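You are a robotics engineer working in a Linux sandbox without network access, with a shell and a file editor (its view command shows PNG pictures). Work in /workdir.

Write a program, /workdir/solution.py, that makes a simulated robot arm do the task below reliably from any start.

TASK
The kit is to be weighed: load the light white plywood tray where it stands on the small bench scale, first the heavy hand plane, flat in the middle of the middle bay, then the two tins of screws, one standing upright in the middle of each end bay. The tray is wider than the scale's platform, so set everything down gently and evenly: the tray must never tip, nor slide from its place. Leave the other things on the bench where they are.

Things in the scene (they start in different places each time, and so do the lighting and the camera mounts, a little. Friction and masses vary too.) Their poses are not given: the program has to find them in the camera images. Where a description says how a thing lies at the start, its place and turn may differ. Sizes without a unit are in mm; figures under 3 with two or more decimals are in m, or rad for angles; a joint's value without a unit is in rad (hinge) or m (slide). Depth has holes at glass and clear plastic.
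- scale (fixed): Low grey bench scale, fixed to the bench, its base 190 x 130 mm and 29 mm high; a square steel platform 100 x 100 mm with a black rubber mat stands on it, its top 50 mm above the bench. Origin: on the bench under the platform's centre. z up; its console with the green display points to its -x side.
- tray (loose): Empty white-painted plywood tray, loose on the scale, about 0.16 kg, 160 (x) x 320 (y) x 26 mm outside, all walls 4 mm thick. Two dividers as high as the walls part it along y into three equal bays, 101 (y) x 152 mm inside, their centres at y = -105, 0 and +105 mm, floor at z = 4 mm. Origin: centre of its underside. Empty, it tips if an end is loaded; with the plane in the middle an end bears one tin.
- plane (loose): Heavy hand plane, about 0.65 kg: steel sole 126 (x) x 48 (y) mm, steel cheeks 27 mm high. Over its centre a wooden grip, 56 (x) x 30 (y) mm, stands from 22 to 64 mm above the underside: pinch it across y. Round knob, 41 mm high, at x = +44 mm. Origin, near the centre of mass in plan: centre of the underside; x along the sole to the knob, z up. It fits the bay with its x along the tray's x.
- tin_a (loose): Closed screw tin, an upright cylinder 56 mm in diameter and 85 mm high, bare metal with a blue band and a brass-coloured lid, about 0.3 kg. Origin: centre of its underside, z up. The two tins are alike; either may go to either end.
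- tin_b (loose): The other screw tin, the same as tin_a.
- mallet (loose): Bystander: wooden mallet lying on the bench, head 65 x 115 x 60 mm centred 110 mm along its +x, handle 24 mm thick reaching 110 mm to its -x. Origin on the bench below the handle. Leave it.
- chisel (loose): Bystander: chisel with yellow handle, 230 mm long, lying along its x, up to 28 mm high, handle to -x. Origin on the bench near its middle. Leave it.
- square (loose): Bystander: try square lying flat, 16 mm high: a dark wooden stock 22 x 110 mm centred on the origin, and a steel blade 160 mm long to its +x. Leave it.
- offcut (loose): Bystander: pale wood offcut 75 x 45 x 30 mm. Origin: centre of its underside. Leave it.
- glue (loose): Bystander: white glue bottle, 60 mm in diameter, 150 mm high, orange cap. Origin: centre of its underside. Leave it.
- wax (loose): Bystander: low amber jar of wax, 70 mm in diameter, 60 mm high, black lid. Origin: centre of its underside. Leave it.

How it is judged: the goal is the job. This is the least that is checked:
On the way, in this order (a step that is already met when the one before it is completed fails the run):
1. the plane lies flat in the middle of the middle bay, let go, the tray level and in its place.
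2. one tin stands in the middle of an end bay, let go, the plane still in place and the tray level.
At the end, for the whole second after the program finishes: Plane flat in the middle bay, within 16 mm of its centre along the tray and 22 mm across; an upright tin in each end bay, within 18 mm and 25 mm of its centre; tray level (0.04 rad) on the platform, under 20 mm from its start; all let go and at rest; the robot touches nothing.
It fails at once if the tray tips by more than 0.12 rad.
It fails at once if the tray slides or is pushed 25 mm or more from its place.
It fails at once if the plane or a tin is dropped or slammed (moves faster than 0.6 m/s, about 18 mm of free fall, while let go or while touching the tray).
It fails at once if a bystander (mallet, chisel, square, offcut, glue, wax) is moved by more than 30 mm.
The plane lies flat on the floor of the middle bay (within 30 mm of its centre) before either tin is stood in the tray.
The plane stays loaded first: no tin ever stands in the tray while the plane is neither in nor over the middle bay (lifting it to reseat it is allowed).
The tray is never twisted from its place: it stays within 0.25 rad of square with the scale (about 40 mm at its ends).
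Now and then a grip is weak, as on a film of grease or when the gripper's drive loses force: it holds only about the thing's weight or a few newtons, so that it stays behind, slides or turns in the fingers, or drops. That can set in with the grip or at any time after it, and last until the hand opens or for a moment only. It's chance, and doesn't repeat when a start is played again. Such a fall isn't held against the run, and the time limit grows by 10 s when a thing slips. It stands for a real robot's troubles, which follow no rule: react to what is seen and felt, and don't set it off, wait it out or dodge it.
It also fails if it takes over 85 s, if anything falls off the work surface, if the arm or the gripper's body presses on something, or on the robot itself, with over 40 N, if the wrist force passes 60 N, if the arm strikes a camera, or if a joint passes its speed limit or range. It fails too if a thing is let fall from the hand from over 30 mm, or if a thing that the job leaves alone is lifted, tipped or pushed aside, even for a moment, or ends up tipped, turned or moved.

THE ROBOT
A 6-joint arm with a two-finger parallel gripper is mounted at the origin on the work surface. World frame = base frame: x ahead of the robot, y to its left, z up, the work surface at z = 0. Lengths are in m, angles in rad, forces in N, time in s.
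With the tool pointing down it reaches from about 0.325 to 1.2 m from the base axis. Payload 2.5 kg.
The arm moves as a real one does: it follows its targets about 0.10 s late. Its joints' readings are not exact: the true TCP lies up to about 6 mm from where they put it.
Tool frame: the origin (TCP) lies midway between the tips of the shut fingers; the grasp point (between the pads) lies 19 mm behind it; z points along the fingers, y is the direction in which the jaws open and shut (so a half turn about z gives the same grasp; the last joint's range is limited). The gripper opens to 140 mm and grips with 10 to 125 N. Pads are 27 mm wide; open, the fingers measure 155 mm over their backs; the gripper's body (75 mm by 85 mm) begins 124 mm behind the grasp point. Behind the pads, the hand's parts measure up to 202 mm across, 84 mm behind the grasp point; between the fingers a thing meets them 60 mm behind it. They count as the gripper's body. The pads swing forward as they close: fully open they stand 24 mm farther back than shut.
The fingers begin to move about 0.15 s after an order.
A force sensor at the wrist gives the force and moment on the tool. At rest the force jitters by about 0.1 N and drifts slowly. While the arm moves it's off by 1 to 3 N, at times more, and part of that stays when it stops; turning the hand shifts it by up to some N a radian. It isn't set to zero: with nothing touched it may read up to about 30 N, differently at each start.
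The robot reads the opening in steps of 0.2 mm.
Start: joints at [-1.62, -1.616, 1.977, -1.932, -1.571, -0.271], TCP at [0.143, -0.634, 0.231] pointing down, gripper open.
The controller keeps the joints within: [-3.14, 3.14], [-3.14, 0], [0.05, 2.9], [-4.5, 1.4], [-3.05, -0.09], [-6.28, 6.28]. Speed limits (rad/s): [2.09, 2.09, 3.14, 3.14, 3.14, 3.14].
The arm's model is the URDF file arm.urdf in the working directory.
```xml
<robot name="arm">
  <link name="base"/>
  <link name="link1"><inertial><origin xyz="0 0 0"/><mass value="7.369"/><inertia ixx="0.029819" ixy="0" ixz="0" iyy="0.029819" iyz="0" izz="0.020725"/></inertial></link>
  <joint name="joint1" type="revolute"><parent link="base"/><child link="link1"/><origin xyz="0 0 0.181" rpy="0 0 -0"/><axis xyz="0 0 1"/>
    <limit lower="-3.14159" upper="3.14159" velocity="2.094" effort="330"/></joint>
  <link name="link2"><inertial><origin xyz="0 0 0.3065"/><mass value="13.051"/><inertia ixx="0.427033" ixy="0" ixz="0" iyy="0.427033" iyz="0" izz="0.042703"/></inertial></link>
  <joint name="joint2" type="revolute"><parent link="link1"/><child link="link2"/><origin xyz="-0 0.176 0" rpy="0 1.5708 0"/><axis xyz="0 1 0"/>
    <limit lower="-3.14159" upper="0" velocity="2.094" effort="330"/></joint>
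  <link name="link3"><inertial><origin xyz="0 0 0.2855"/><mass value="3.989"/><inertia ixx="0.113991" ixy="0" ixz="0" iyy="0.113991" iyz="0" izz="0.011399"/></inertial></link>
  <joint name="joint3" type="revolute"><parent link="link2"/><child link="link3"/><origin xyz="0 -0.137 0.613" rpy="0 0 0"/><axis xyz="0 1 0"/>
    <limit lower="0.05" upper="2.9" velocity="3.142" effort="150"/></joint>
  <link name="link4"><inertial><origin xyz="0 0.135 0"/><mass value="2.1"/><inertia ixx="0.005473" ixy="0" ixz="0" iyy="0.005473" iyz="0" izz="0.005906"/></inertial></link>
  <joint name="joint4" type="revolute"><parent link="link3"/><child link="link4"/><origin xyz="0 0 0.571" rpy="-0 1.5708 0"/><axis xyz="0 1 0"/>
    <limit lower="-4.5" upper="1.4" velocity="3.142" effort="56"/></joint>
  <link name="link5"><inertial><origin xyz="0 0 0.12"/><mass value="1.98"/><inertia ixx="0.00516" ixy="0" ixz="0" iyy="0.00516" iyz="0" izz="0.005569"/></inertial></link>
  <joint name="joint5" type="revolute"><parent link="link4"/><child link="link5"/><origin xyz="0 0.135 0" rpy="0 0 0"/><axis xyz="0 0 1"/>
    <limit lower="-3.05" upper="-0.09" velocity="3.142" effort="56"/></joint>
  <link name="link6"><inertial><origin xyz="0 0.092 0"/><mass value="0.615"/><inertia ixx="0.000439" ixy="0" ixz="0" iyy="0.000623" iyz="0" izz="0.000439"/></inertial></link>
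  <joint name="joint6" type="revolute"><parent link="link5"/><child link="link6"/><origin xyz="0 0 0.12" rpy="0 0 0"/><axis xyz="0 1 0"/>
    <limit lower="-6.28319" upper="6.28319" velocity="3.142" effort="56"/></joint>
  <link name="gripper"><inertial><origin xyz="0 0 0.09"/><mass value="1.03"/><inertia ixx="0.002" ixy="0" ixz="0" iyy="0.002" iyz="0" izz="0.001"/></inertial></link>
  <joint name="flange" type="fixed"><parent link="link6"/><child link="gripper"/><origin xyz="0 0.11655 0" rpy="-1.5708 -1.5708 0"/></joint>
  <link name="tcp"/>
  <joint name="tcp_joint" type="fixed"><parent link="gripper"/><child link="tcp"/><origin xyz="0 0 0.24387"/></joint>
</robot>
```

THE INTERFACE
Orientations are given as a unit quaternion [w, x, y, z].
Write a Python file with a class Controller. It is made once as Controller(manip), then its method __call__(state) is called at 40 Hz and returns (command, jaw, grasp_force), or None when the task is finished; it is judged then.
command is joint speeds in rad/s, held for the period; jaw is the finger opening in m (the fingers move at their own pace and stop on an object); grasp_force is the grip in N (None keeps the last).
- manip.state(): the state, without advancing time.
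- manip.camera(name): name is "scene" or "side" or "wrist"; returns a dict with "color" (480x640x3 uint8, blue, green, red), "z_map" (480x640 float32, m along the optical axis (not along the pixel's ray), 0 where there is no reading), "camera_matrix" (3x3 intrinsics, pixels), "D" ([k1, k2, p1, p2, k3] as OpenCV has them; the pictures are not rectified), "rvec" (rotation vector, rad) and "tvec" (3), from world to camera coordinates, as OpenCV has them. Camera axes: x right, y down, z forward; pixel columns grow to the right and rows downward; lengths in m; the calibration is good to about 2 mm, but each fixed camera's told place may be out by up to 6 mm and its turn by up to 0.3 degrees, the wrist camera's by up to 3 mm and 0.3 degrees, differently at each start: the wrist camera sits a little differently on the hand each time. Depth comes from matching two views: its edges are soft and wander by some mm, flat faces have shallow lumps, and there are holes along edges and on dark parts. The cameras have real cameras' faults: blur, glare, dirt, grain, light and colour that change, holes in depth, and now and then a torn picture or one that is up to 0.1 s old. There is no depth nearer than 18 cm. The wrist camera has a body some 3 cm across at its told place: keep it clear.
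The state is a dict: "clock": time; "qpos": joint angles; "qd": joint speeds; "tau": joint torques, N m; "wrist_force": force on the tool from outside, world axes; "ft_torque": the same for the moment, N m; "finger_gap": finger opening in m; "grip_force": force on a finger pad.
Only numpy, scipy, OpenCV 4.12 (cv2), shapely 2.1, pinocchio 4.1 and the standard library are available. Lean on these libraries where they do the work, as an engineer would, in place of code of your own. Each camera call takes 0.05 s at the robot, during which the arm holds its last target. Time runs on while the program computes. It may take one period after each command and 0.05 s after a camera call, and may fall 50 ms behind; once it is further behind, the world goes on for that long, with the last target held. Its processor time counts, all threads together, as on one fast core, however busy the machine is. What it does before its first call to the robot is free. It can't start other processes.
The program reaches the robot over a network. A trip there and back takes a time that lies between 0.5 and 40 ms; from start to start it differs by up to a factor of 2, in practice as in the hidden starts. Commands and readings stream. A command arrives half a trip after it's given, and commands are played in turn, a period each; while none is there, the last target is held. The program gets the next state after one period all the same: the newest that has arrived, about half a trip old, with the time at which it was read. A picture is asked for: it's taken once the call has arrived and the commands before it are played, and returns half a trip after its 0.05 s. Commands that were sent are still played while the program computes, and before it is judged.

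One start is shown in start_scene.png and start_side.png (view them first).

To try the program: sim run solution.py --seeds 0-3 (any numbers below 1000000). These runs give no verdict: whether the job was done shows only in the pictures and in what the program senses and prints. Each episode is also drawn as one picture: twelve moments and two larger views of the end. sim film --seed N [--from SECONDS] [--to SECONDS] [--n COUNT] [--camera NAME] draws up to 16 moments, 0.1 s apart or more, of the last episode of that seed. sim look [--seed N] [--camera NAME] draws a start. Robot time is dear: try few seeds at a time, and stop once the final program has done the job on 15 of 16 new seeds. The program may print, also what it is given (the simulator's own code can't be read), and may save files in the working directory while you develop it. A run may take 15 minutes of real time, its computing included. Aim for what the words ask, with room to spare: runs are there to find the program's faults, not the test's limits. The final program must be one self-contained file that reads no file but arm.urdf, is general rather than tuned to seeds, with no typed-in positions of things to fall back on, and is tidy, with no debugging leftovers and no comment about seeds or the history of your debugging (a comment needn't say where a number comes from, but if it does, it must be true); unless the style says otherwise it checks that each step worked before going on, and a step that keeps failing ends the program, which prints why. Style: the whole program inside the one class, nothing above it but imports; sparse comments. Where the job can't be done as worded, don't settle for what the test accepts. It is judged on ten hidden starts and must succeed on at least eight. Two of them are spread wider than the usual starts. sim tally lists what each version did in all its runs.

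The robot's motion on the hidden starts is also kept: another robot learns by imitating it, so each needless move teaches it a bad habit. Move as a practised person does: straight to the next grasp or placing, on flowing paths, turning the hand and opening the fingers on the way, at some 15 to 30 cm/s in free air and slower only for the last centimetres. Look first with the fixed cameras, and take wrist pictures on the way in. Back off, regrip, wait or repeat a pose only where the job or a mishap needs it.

View /workdir/start_scene.png

View /workdir/start_side.png

```bash
cd /workdir; ls -la; cat arm.urdf | head -60; sim --help; sim run --help; sim look --help; sim film --help; nproc; python3 -V; python3 -c "import matplotlib; print(matplotlib.__version__)"
```

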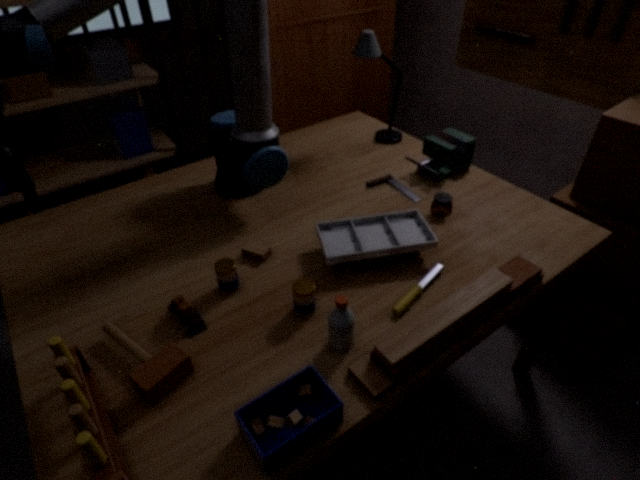

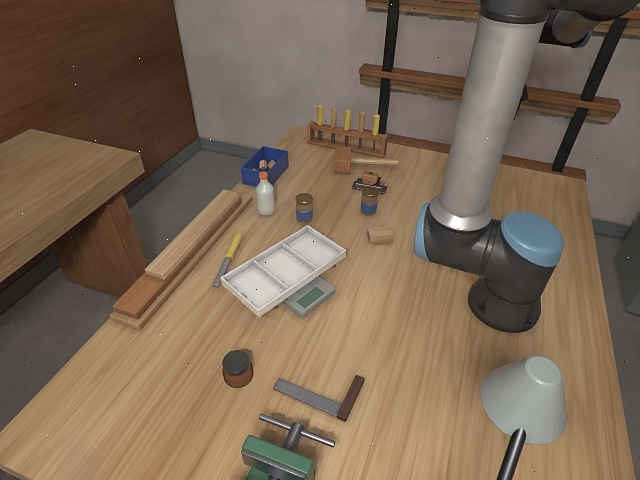

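```text
total 844
drwxr-xr-x  3 agent agent   4096 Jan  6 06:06 .
drwxr-xr-x 23 root  root    4096 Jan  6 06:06 ..
-rw-r--r--  1 agent agent   2862 Jan  1  1970 arm.urdf
drwxr-xr-x  2 agent agent   4096 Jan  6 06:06 pics
-rw-r--r--  1 agent agent 450280 Jan  1  1970 start_scene.png
-rw-r--r--  1 agent agent 395415 Jan  1  1970 start_side.png
<robot name="arm">
  <link name="base"/>
  <link name="link1"><inertial><origin xyz="0 0 0"/><mass value="7.369"/><inertia ixx="0.029819" ixy="0" ixz="0" iyy="0.029819" iyz="0" izz="0.020725"/></inertial></link>
  <joint name="joint1" type="revolute"><parent link="base"/><child link="link1"/><origin xyz="0 0 0.181" rpy="0 0 -0"/><axis xyz="0 0 1"/>
    <limit lower="-3.14159" upper="3.14159" velocity="2.094" effort="330"/></joint>
  <link name="link2"><inertial><origin xyz="0 0 0.3065"/><mass value="13.051"/><inertia ixx="0.427033" ixy="0" ixz="0" iyy="0.427033" iyz="0" izz="0.042703"/></inertial></link>
  <joint name="joint2" type="revolute"><parent link="link1"/><child link="link2"/><origin xyz="-0 0.176 0" rpy="0 1.5708 0"/><axis xyz="0 1 0"/>
    <limit lower="-3.14159" upper="0" velocity="2.094" effort="330"/></joint>
  <link name="link3"><inertial><origin xyz="0 0 0.2855"/><mass value="3.989"/><inertia ixx="0.113991" ixy="0" ixz="0" iyy="0.113991" iyz="0" izz="0.011399"/></inertial></link>
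  <joint name="joint3" type="revolute"><parent link="link2"/><child link="link3"/><origin xyz="0 -0.137 0.613" rpy="0 0 0"/><axis xyz="0 1 0"/>
    <limit lower="0.05" upper="2.9" velocity="3.142" effort="150"/></joint>
  <link name="link4"><inertial><origin xyz="0 0.135 0"/><mass value="2.1"/><inertia ixx="0.005473" ixy="0" ixz="0" iyy="0.005473" iyz="0" izz="0.005906"/></inertial></link>
  <joint name="joint4" type="revolute"><parent link="link3"/><child link="link4"/><origin xyz="0 0 0.571" rpy="-0 1.5708 0"/><axis xyz="0 1 0"/>
    <limit lower="-4.5" upper="1.4" velocity="3.142" effort="56"/></joint>
  <link name="link5"><inertial><origin xyz="0 0 0.12"/><mass value="1.98"/><inertia ixx="0.00516" ixy="0" ixz="0" iyy="0.00516" iyz="0" izz="0.005569"/></inertial></link>
  <joint name="joint5" type="revolute"><parent link="link4"/><child link="link5"/><origin xyz="0 0.135 0" rpy="0 0 0"/><axis xyz="0 0 1"/>
    <limit lower="-3.05" upper="-0.09" velocity="3.142" effort="56"/></joint>
  <link name="link6"><inertial><origin xyz="0 0.092 0"/><mass value="0.615"/><inertia ixx="0.000439" ixy="0" ixz="0" iyy="0.000623" iyz="0" izz="0.000439"/></inertial></link>
  <joint name="joint6" type="revolute"><parent link="link5"/><child link="link6"/><origin xyz="0 0 0.12" rpy="0 0 0"/><axis xyz="0 1 0"/>
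    <limit lower="-6.28319" upper="6.28319" velocity="3.142" effort="56"/></joint>
  <link name="gripper"><inertial><origin xyz="0 0 0.09"/><mass value="1.03"/><inertia ixx="0.002" ixy="0" ixz="0" iyy="0.002" iyz="0" izz="0.001"/></inertial></link>
  <joint name="flange" type="fixed"><parent link="link6"/><child link="gripper"/><origin xyz="0 0.11655 0" rpy="-1.5708 -1.5708 0"/></joint>
  <link name="tcp"/>
  <joint name="tcp_joint" type="fixed"><parent link="gripper"/><child link="tcp"/><origin xyz="0 0 0.24387"/></joint>
</robot>usage: sim [-h] {run,look,film,tally} ...

positional arguments:
  {run,look,film,tally}

options:
  -h, --help            show this help message and exit
usage: sim run [-h] [--seeds SEEDS] [--film] program

positional arguments:
  program

options:
  -h, --help     show this help message and exit
  --seeds SEEDS
  --film
usage: sim look [-h] [--seed SEED] [--camera CAMERA]

options:
  -h, --help       show this help message and exit
  --seed SEED
  --camera CAMERA
usage: sim film [-h] [--seed SEED] [--from START] [--to STOP] [--n N]
                [--camera CAMERA]

options:
  -h, --help       show this help message and exit
  --seed SEED
  --from START
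  --to STOP
  --n N
  --camera CAMERA
4
Python 3.13.15
Traceback (most recent call last):
  File "<string>", line 1, in <module>
    import matplotlib; print(matplotlib.__version__)
    ^^^^^^^^^^^^^^^^^
ModuleNotFoundError: No module named 'matplotlib'
```

```bash
cd /workdir; mkdir -p data; cat > grab.py <<'E'
import numpy as np, pickle, time, os
class Controller:
    def __init__(s, m):
        s.m=m
        d={'state':m.state()}
        for n in ['scene','side','wrist']:
            d[n]=m.camera(n)
        for n in ['scene','side']:
            d[n+'2']=m.camera(n)
        d['state2']=m.state()
        print(d['state'],d['state2']['clock'])
        k=len(os.listdir('/workdir/data'))
        pickle.dump(d,open('/workdir/data/s%d_%d.pkl'%(k,os.getpid()),'wb'))
    def __call__(s,st): return None
E
time sim run grab.py --seeds 0-3; ls data pics; sim tally
```

```text
seed 0: ran (1.55 s)
  peaks (forces smoothed over 0.04 s; joint_speed as a share of its limit): {'wrist_N': 0.03, 'joint_speed': 0.0}
  printed:
    {'clock': 0.0, 'qpos': array([-1.62001573, -1.61630855,  1.97743003, -1.9318942 , -1.57080119,
           -0.271041  ]), 'qd': array([ 1.87485407e-04, -3.06697172e-04, -9.38879443e-04, -1.82656229e-05,
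           -8.73226953e-04,  1.94581756e-04]), 'tau': array([ 4.33086985e-02, -3.99935527e+01, -4.47227533e+01, -4.33585771e+00,
           -2.31613250e-02,  2.04298881e-02]), 'wrist_force': array([  6.67022052,  12.97940887, -21.7506675 ]), 'ft_torque': array([ 0.46115691, -0.02329587,  0.12804439]), 'grip_force': 0.0, 'finger_gap': 0.139978} 0.25
seed 1: ran (1.56 s)
  peaks (forces smoothed over 0.04 s; joint_speed as a share of its limit): {'wrist_N': 0.03, 'joint_speed': 0.0}
  printed:
    {'clock': 0.0, 'qpos': array([-1.61999666, -1.61629107,  1.97740343, -1.93191318, -1.57079581,
           -0.27099055]), 'qd': array([-2.31261938e-04, -1.15094982e-05, -8.49567854e-04,  2.08553837e-04,
            2.92016197e-04,  7.22944741e-04]), 'tau': array([ 5.43139319e-02, -4.00601013e+01, -4.46976356e+01, -4.32832101e+00,
            3.29188948e-02,  4.73896999e-02]), 'wrist_force': array([  1.97684432, -12.2601097 ,  -5.60564035]), 'ft_torque': array([ 0.03761368, -0.01265313,  0.04829723]), 'grip_force': 0.0, 'finger_gap': 0.139978} 0.2583
seed 2: ran (1.56 s)
  peaks (forces smoothed over 0.04 s; joint_speed as a share of its limit): {'wrist_N': 0.03, 'joint_speed': 0.0}
  printed:
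    {'clock': 0.0, 'qpos': array([-1.61997099, -1.61629042,  1.97741569, -1.93189598, -1.57081656,
           -0.27097525]), 'qd': array([-3.06775297e-04, -3.89580102e-04,  5.26013858e-05,  4.52237335e-04,
           -1.39725230e-06, -2.50677173e-04]), 'tau': array([ 4.34910117e-02, -4.01048360e+01, -4.47247366e+01, -4.33686942e+00,
           -1.85563866e-02, -3.64266404e-02]), 'wrist_force': array([ -0.49729144,  -4.76521454, -18.63561905]), 'ft_torque': array([ 0.07391553, -0.28560138,  0.07178352]), 'grip_force': 0.0, 'finger_gap': 0.139978} 0.2583
seed 3: ran (1.55 s)
  peaks (forces smoothed over 0.04 s; joint_speed as a share of its limit): {'wrist_N': 0.03, 'joint_speed': 0.0}
  printed:
    {'clock': 0.0, 'qpos': array([-1.61998948, -1.61629385,  1.97739665, -1.93189815, -1.57077014,
           -0.2710006 ]), 'qd': array([-0.0004065 ,  0.0001843 , -0.0002662 ,  0.00057278, -0.00048794,
           -0.00010847]), 'tau': array([ 1.01528942e-03, -4.01799947e+01, -4.47361698e+01, -4.27993337e+00,
            5.39180361e-03, -7.14776948e-03]), 'wrist_force': array([ 6.09183373, -0.08746384,  0.44590753]), 'ft_torque': array([-0.00875303, -0.07683087,  0.05397036]), 'grip_force': 0.0, 'finger_gap': 0.139978} 0.25
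4 run
data:
s0_928.pkl
s1_929.pkl
s2_931.pkl
s3_930.pkl

pics:
version 1, grab.py: 4 runs, on seeds 0-3; peak wrist force 0 N, highest fall 0 mm, largest shift of a thing to be left alone 0 mm
The program as it stands hasn't run.

real	0m39.510s
user	0m0.109s
sys	0m0.034s
```

```bash
cd /workdir; cat > view.py <<'E'
import numpy as np, pickle, glob, cv2
np.set_printoptions(precision=4,suppress=True)
rows=[]
for f in sorted(glob.glob('data/s*.pkl')):
    d=pickle.load(open(f,'rb'))
    rows.append(np.hstack([d[n]['color'] for n in ['scene','side','wrist']]))
    for n in ['scene','side','wrist']:
        c=d[n];R=cv2.Rodrigues(np.array(c['rvec']))[0]
        print(f,n,-R.T@np.ravel(c['tvec']),R[2],c['camera_matrix'][[0,1,0,1],[0,1,2,2]],c['D'],(c['z_map']>0).mean())
cv2.imwrite('v.png',np.vstack(rows))
E
python3 view.py
```

View /workdir/v.png

```text
data/s0_928.pkl scene [ 1.2814 -0.5864  0.8227] [-0.6227  0.4676 -0.6273] [429.8 429.6 320.5 239.9] [-0.028   0.0185  0.      0.      0.    ] 0.7944401041666667
data/s0_928.pkl side [0.2069 0.9246 0.8967] [ 0.2426 -0.7262 -0.6432] [432.1133 431.5667 324.1533 239.7867] [-0.0562  0.0644  0.0006  0.0008 -0.0208] 0.8837565104166667
data/s0_928.pkl wrist [ 0.142  -0.7012  0.4545] [-0.0437  0.1925 -0.9803] [428.24 428.8  319.5  239.5 ] [-0.091  0.055  0.     0.     0.   ] 0.677021484375
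data/s1_929.pkl scene [ 1.2786 -0.565   0.8611] [-0.6184  0.4417 -0.6501] [429.8 429.6 320.5 239.9] [-0.028   0.0185  0.      0.      0.    ] 0.817265625
data/s1_929.pkl side [0.2073 0.9102 0.8822] [ 0.2467 -0.7291 -0.6384] [432.1133 431.5667 324.1533 239.7867] [-0.0562  0.0644  0.0006  0.0008 -0.0208] 0.8670963541666666
data/s1_929.pkl wrist [ 0.142  -0.7012  0.4545] [-0.0437  0.1925 -0.9803] [428.24 428.8  319.5  239.5 ] [-0.091  0.055  0.     0.     0.   ] 0.678037109375
data/s2_931.pkl scene [ 1.2971 -0.5743  0.8481] [-0.6235  0.4367 -0.6485] [429.8 429.6 320.5 239.9] [-0.028   0.0185  0.      0.      0.    ] 0.823056640625
data/s2_931.pkl side [0.1869 0.9341 0.8829] [ 0.2495 -0.7463 -0.6171] [432.1133 431.5667 324.1533 239.7867] [-0.0562  0.0644  0.0006  0.0008 -0.0208] 0.8630501302083333
data/s2_931.pkl wrist [ 0.142  -0.7012  0.4545] [-0.0437  0.1925 -0.9803] [428.24 428.8  319.5  239.5 ] [-0.091  0.055  0.     0.     0.   ] 0.6695703125
data/s3_930.pkl scene [ 1.2979 -0.5589  0.8469] [-0.6281  0.4292 -0.6491] [429.8 429.6 320.5 239.9] [-0.028   0.0185  0.      0.      0.    ] 0.8015364583333333
data/s3_930.pkl side [0.2032 0.9285 0.9184] [ 0.254  -0.722  -0.6436] [432.1133 431.5667 324.1533 239.7867] [-0.0562  0.0644  0.0006  0.0008 -0.0208] 0.8841276041666667
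data/s3_930.pkl wrist [ 0.142  -0.7012  0.4545] [-0.0437  0.1925 -0.9803] [428.24 428.8  319.5  239.5 ] [-0.091  0.055  0.     0.     0.   ] 0.68255859375
```

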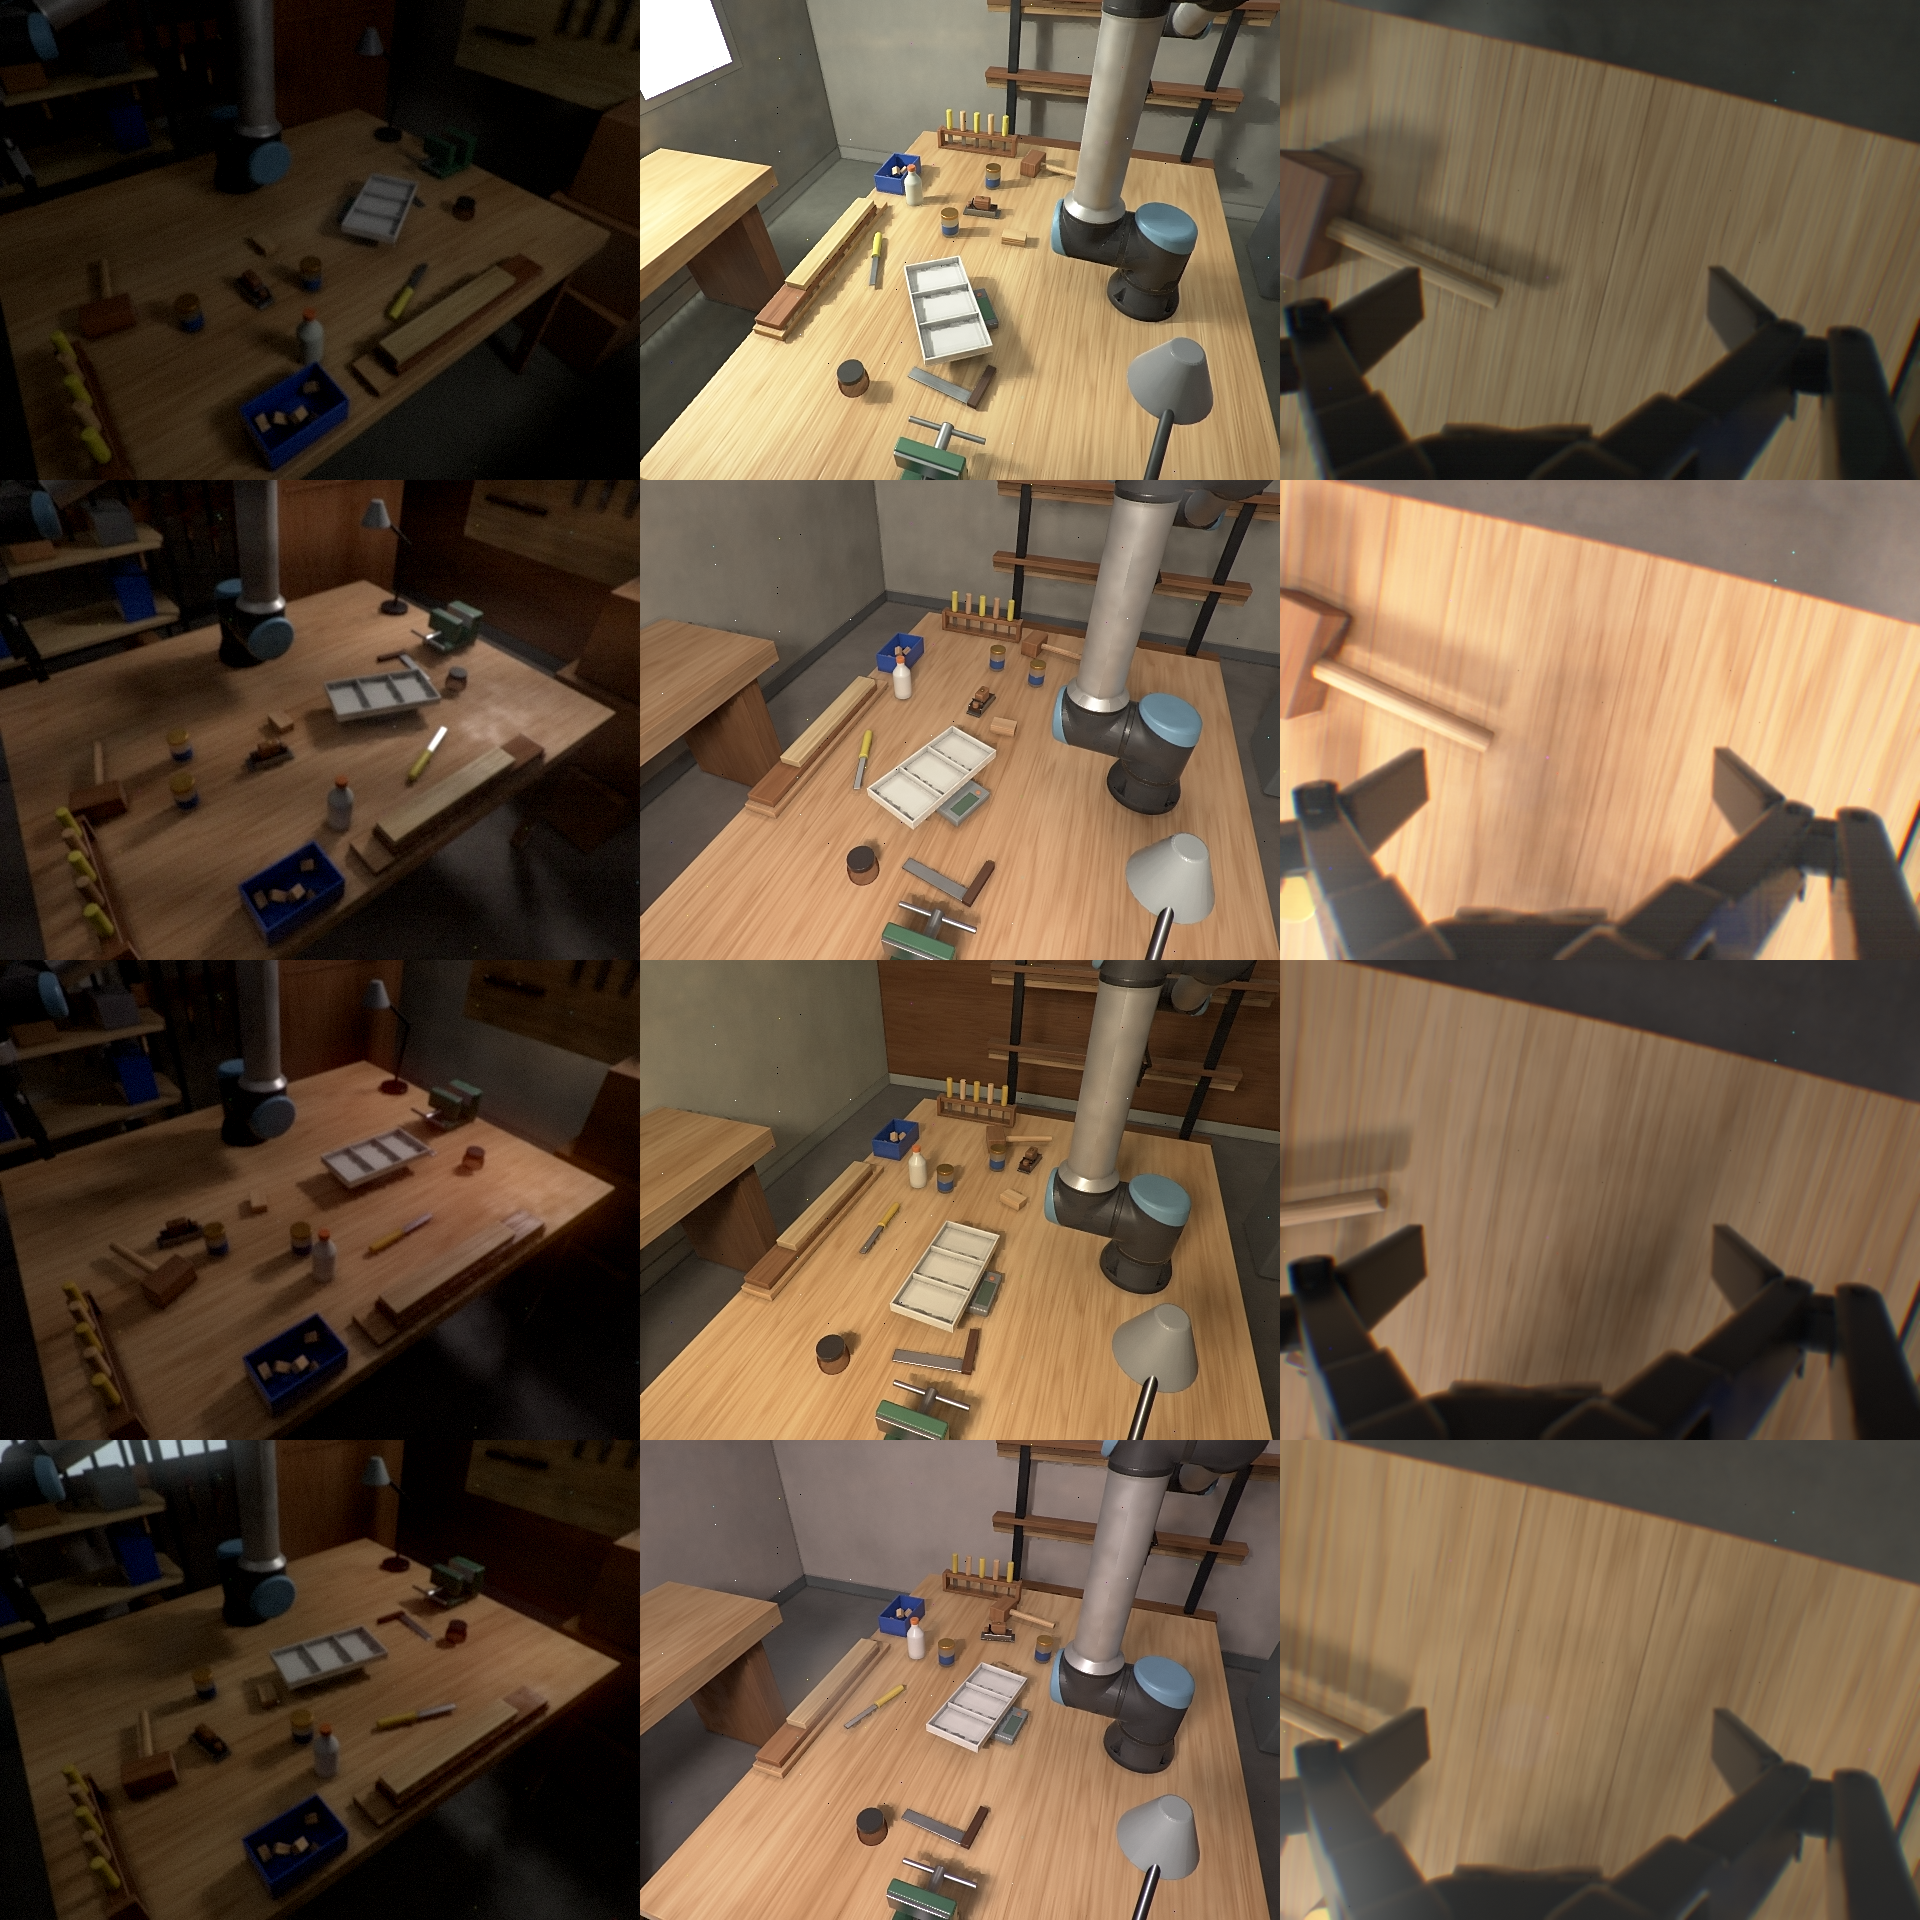

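```bash
cd /workdir; cat > util.py <<'E'
import numpy as np, pickle, glob, cv2
np.set_printoptions(precision=4,suppress=True,linewidth=160)
def cloud(c):
    u,v=np.meshgrid(np.arange(640.),np.arange(480.))
    n=cv2.undistortPoints(np.stack([u,v],-1).reshape(-1,1,2),np.array(c['camera_matrix']),np.array(c['D'])).reshape(480,640,2)
    z=c['z_map'];P=np.dstack([n*z[...,None],z]);R=cv2.Rodrigues(np.array(c['rvec']))[0]
    return (P-np.ravel(c['tvec']))@R, z>0
def top(c,x0=0.1,x1=1.0,y0=-0.8,y1=0.5,res=0.002,zm=0.16,r=1):
    P,ok=cloud(c);p=P[ok];col=c['color'][ok]
    k=(p[:,0]>x0)&(p[:,0]<x1)&(p[:,1]>y0)&(p[:,1]<y1)&(p[:,2]<0.25)&(p[:,2]>-.03);p=p[k];col=col[k]
    o=np.argsort(p[:,2]);p=p[o];col=col[o]
    H,W=int((x1-x0)/res)+2,int((y1-y0)/res)+2
    i=((p[:,0]-x0)/res).astype(int);j=((p[:,1]-y0)/res).astype(int)
    h=np.zeros((H,W,3),np.uint8);im=h.copy()
    cm=cv2.applyColorMap(np.clip((p[:,2]+.01)/zm*255,0,255).astype(np.uint8)[:,None],cv2.COLORMAP_TURBO)[:,0]
    h[i,j]=cm;im[i,j]=col
    return h,im
E
cat > view2.py <<'E'
from util import *
rows=[]
for f in sorted(glob.glob('data/s*.pkl')):
    d=pickle.load(open(f,'rb'))
    a,b=top(d['scene']);c,e=top(d['side'])
    rows.append(np.hstack([a,c,e]))
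    for n in ['scene','side','wrist']:
        P,ok=cloud(d[n]);p=P[ok];k=(abs(p[:,2])<.015)&(p[:,0]>.2)&(p[:,0]<.8)&(p[:,1]>-.7)&(p[:,1]<.4);p=p[k]
        A=np.c_[p[:,0]-.5,p[:,1],np.ones(len(p))];w=np.linalg.lstsq(A,p[:,2],rcond=None)[0];print(n,w,np.std(p[:,2]-A@w))
cv2.imwrite('v.png',np.vstack(rows))
d=pickle.load(open(sorted(glob.glob('data/s*.pkl'))[1],'rb'))
im=[]
for n in ['scene','side','wrist']:
    P,ok=cloud(d[n]);cm=cv2.applyColorMap(np.clip((P[...,2]+.01)/.16*255,0,255).astype(np.uint8),cv2.COLORMAP_TURBO);cm[~ok]=0;im.append(cm)
cv2.imwrite('v2.png',np.hstack(im))
E
python3 view2.py
```

View /workdir/v.png

View /workdir/v2.png

```text
scene [0.0013 0.002  0.0016] 0.003345655508498106
side [-0.0028 -0.002  -0.0002] 0.003959454610742171
wrist [0.0087 0.0116 0.0102] 0.001554282643196006
scene [-0.0009  0.0012  0.0122] 0.002075435068514257
side [-0.0017 -0.0002 -0.0071] 0.004919577164839098
wrist [0.0117 0.0103 0.0103] 0.0015235719228330654
scene [ 0.0026 -0.0009 -0.0041] 0.0040216166076900706
side [ 0.0019 -0.0045  0.0053] 0.0032607147045123825
wrist [0.0086 0.0118 0.009 ] 0.0011607512861524347
scene [ 0.0002  0.0051 -0.0029] 0.004246218473728685
side [ 0.0034  0.0011 -0.0002] 0.003944595649231836
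wrist [0.0039 0.0092 0.004 ] 0.0011279872243222836
```

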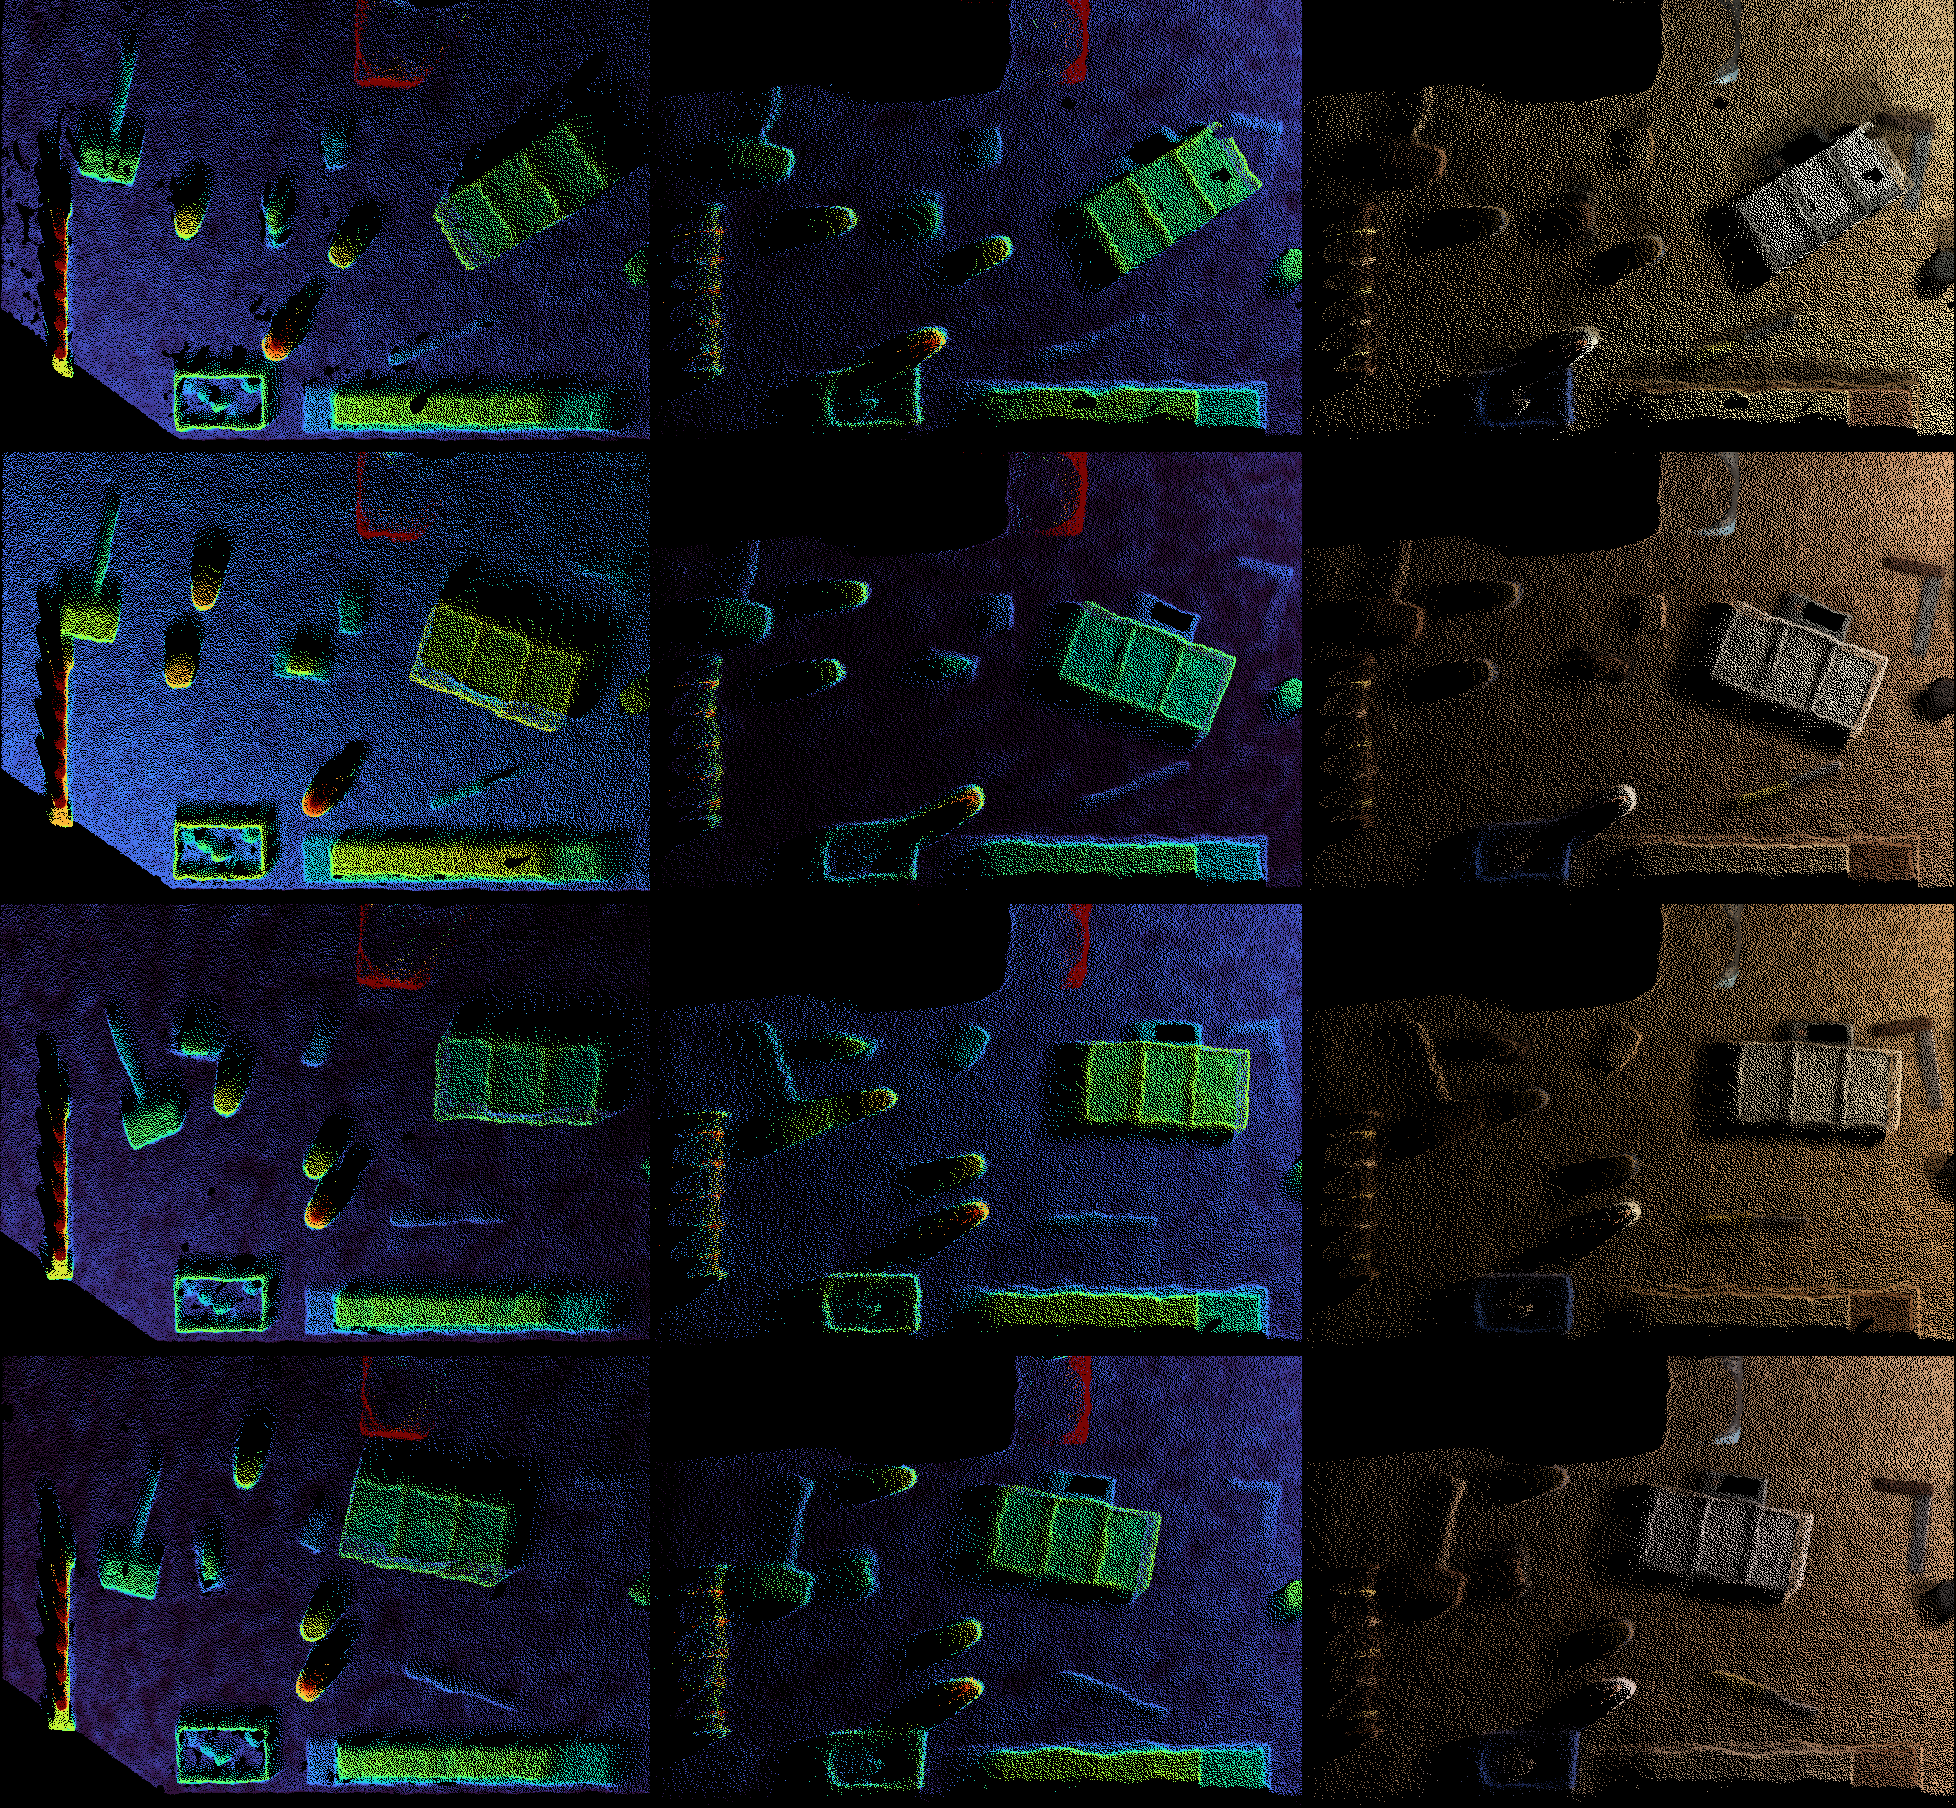

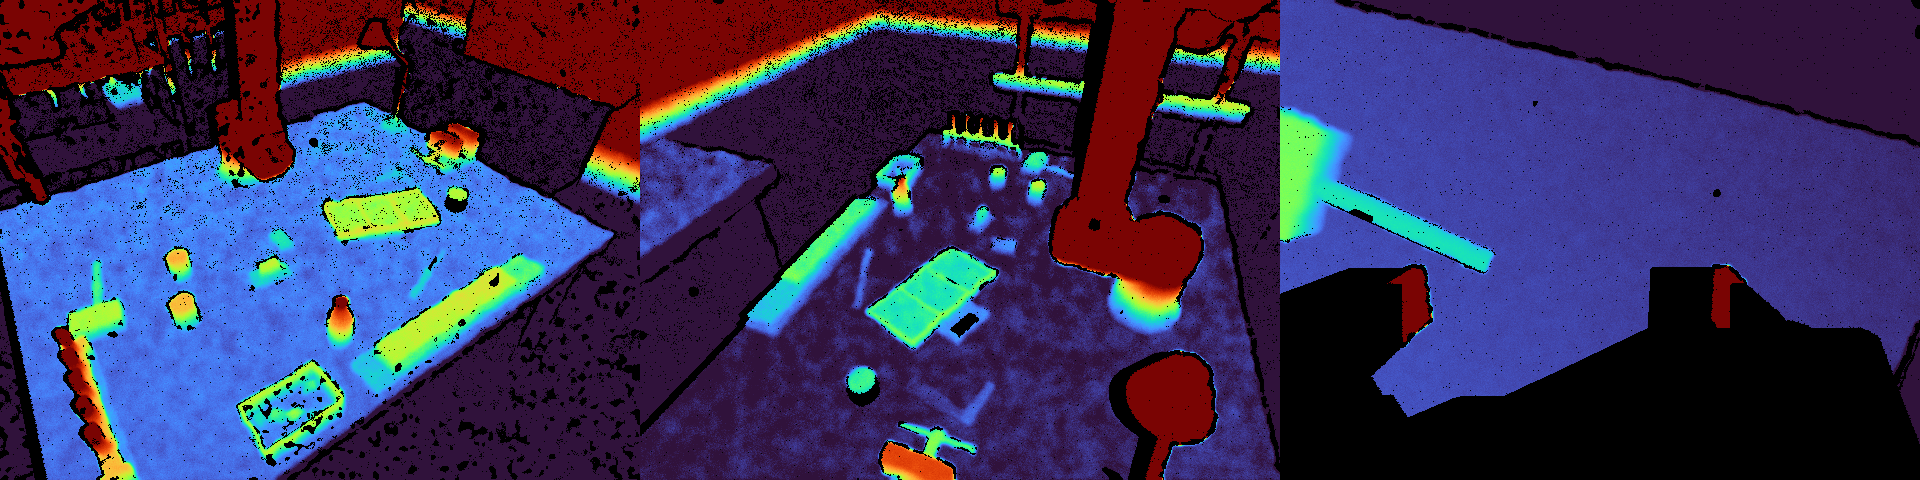

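```bash
cd /workdir; cat > view3.py <<'E'
from util import *
import pinocchio as pin
rows=[]
m=pin.buildModelFromUrdf('arm.urdf');dd=m.createData()
for f in sorted(glob.glob('data/s*.pkl')):
    d=pickle.load(open(f,'rb'));print(f,d['state']['wrist_force'])
    a=d['scene']['color'][200:400,60:380].astype(float);a=np.clip(a/a.mean()*100,0,255).astype(np.uint8)
    b=d['side']['color'][130:280,230:470]
    rows.append(np.hstack([cv2.resize(a,(800,500),interpolation=cv2.INTER_CUBIC),cv2.resize(b,(800,500),interpolation=cv2.INTER_CUBIC)]))
pin.framesForwardKinematics(m,dd,d['state']['qpos']);T=dd.oMf[m.getFrameId('tcp')];print(T)
c=d['wrist'];R=cv2.Rodrigues(np.array(c['rvec']))[0];print(T.rotation.T@R.T,T.rotation.T@(-R.T@c['tvec']-T.translation))
print({k:type(v) for k,v in c.items()})
cv2.imwrite('v.png',np.vstack(rows))
E
python3 view3.py
```

View /workdir/v.png

```text
data/s0_928.pkl [  1.9768 -12.2601  -5.6056]
data/s1_929.pkl [  6.6702  12.9794 -21.7507]
data/s2_931.pkl [ 6.0918 -0.0875  0.4459]
data/s3_930.pkl [ -0.4973  -4.7652 -18.6356]
  R =
     0.21999    -0.975502 -2.21679e-05
   -0.975502     -0.21999  3.31182e-05
-3.71835e-05  1.43391e-05           -1
  p =  0.142997 -0.634077   0.23119

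[[-0.0004 -0.9803 -0.1974]
 [ 1.     -0.0004  0.0003]
 [-0.0004 -0.1974  0.9803]] [ 0.0652  0.0158 -0.2233]
{'color': <class 'numpy.ndarray'>, 'z_map': <class 'numpy.ndarray'>, 'camera_matrix': <class 'numpy.ndarray'>, 'D': <class 'numpy.ndarray'>, 'rvec': <class 'numpy.ndarray'>, 'tvec': <class 'numpy.ndarray'>}
```

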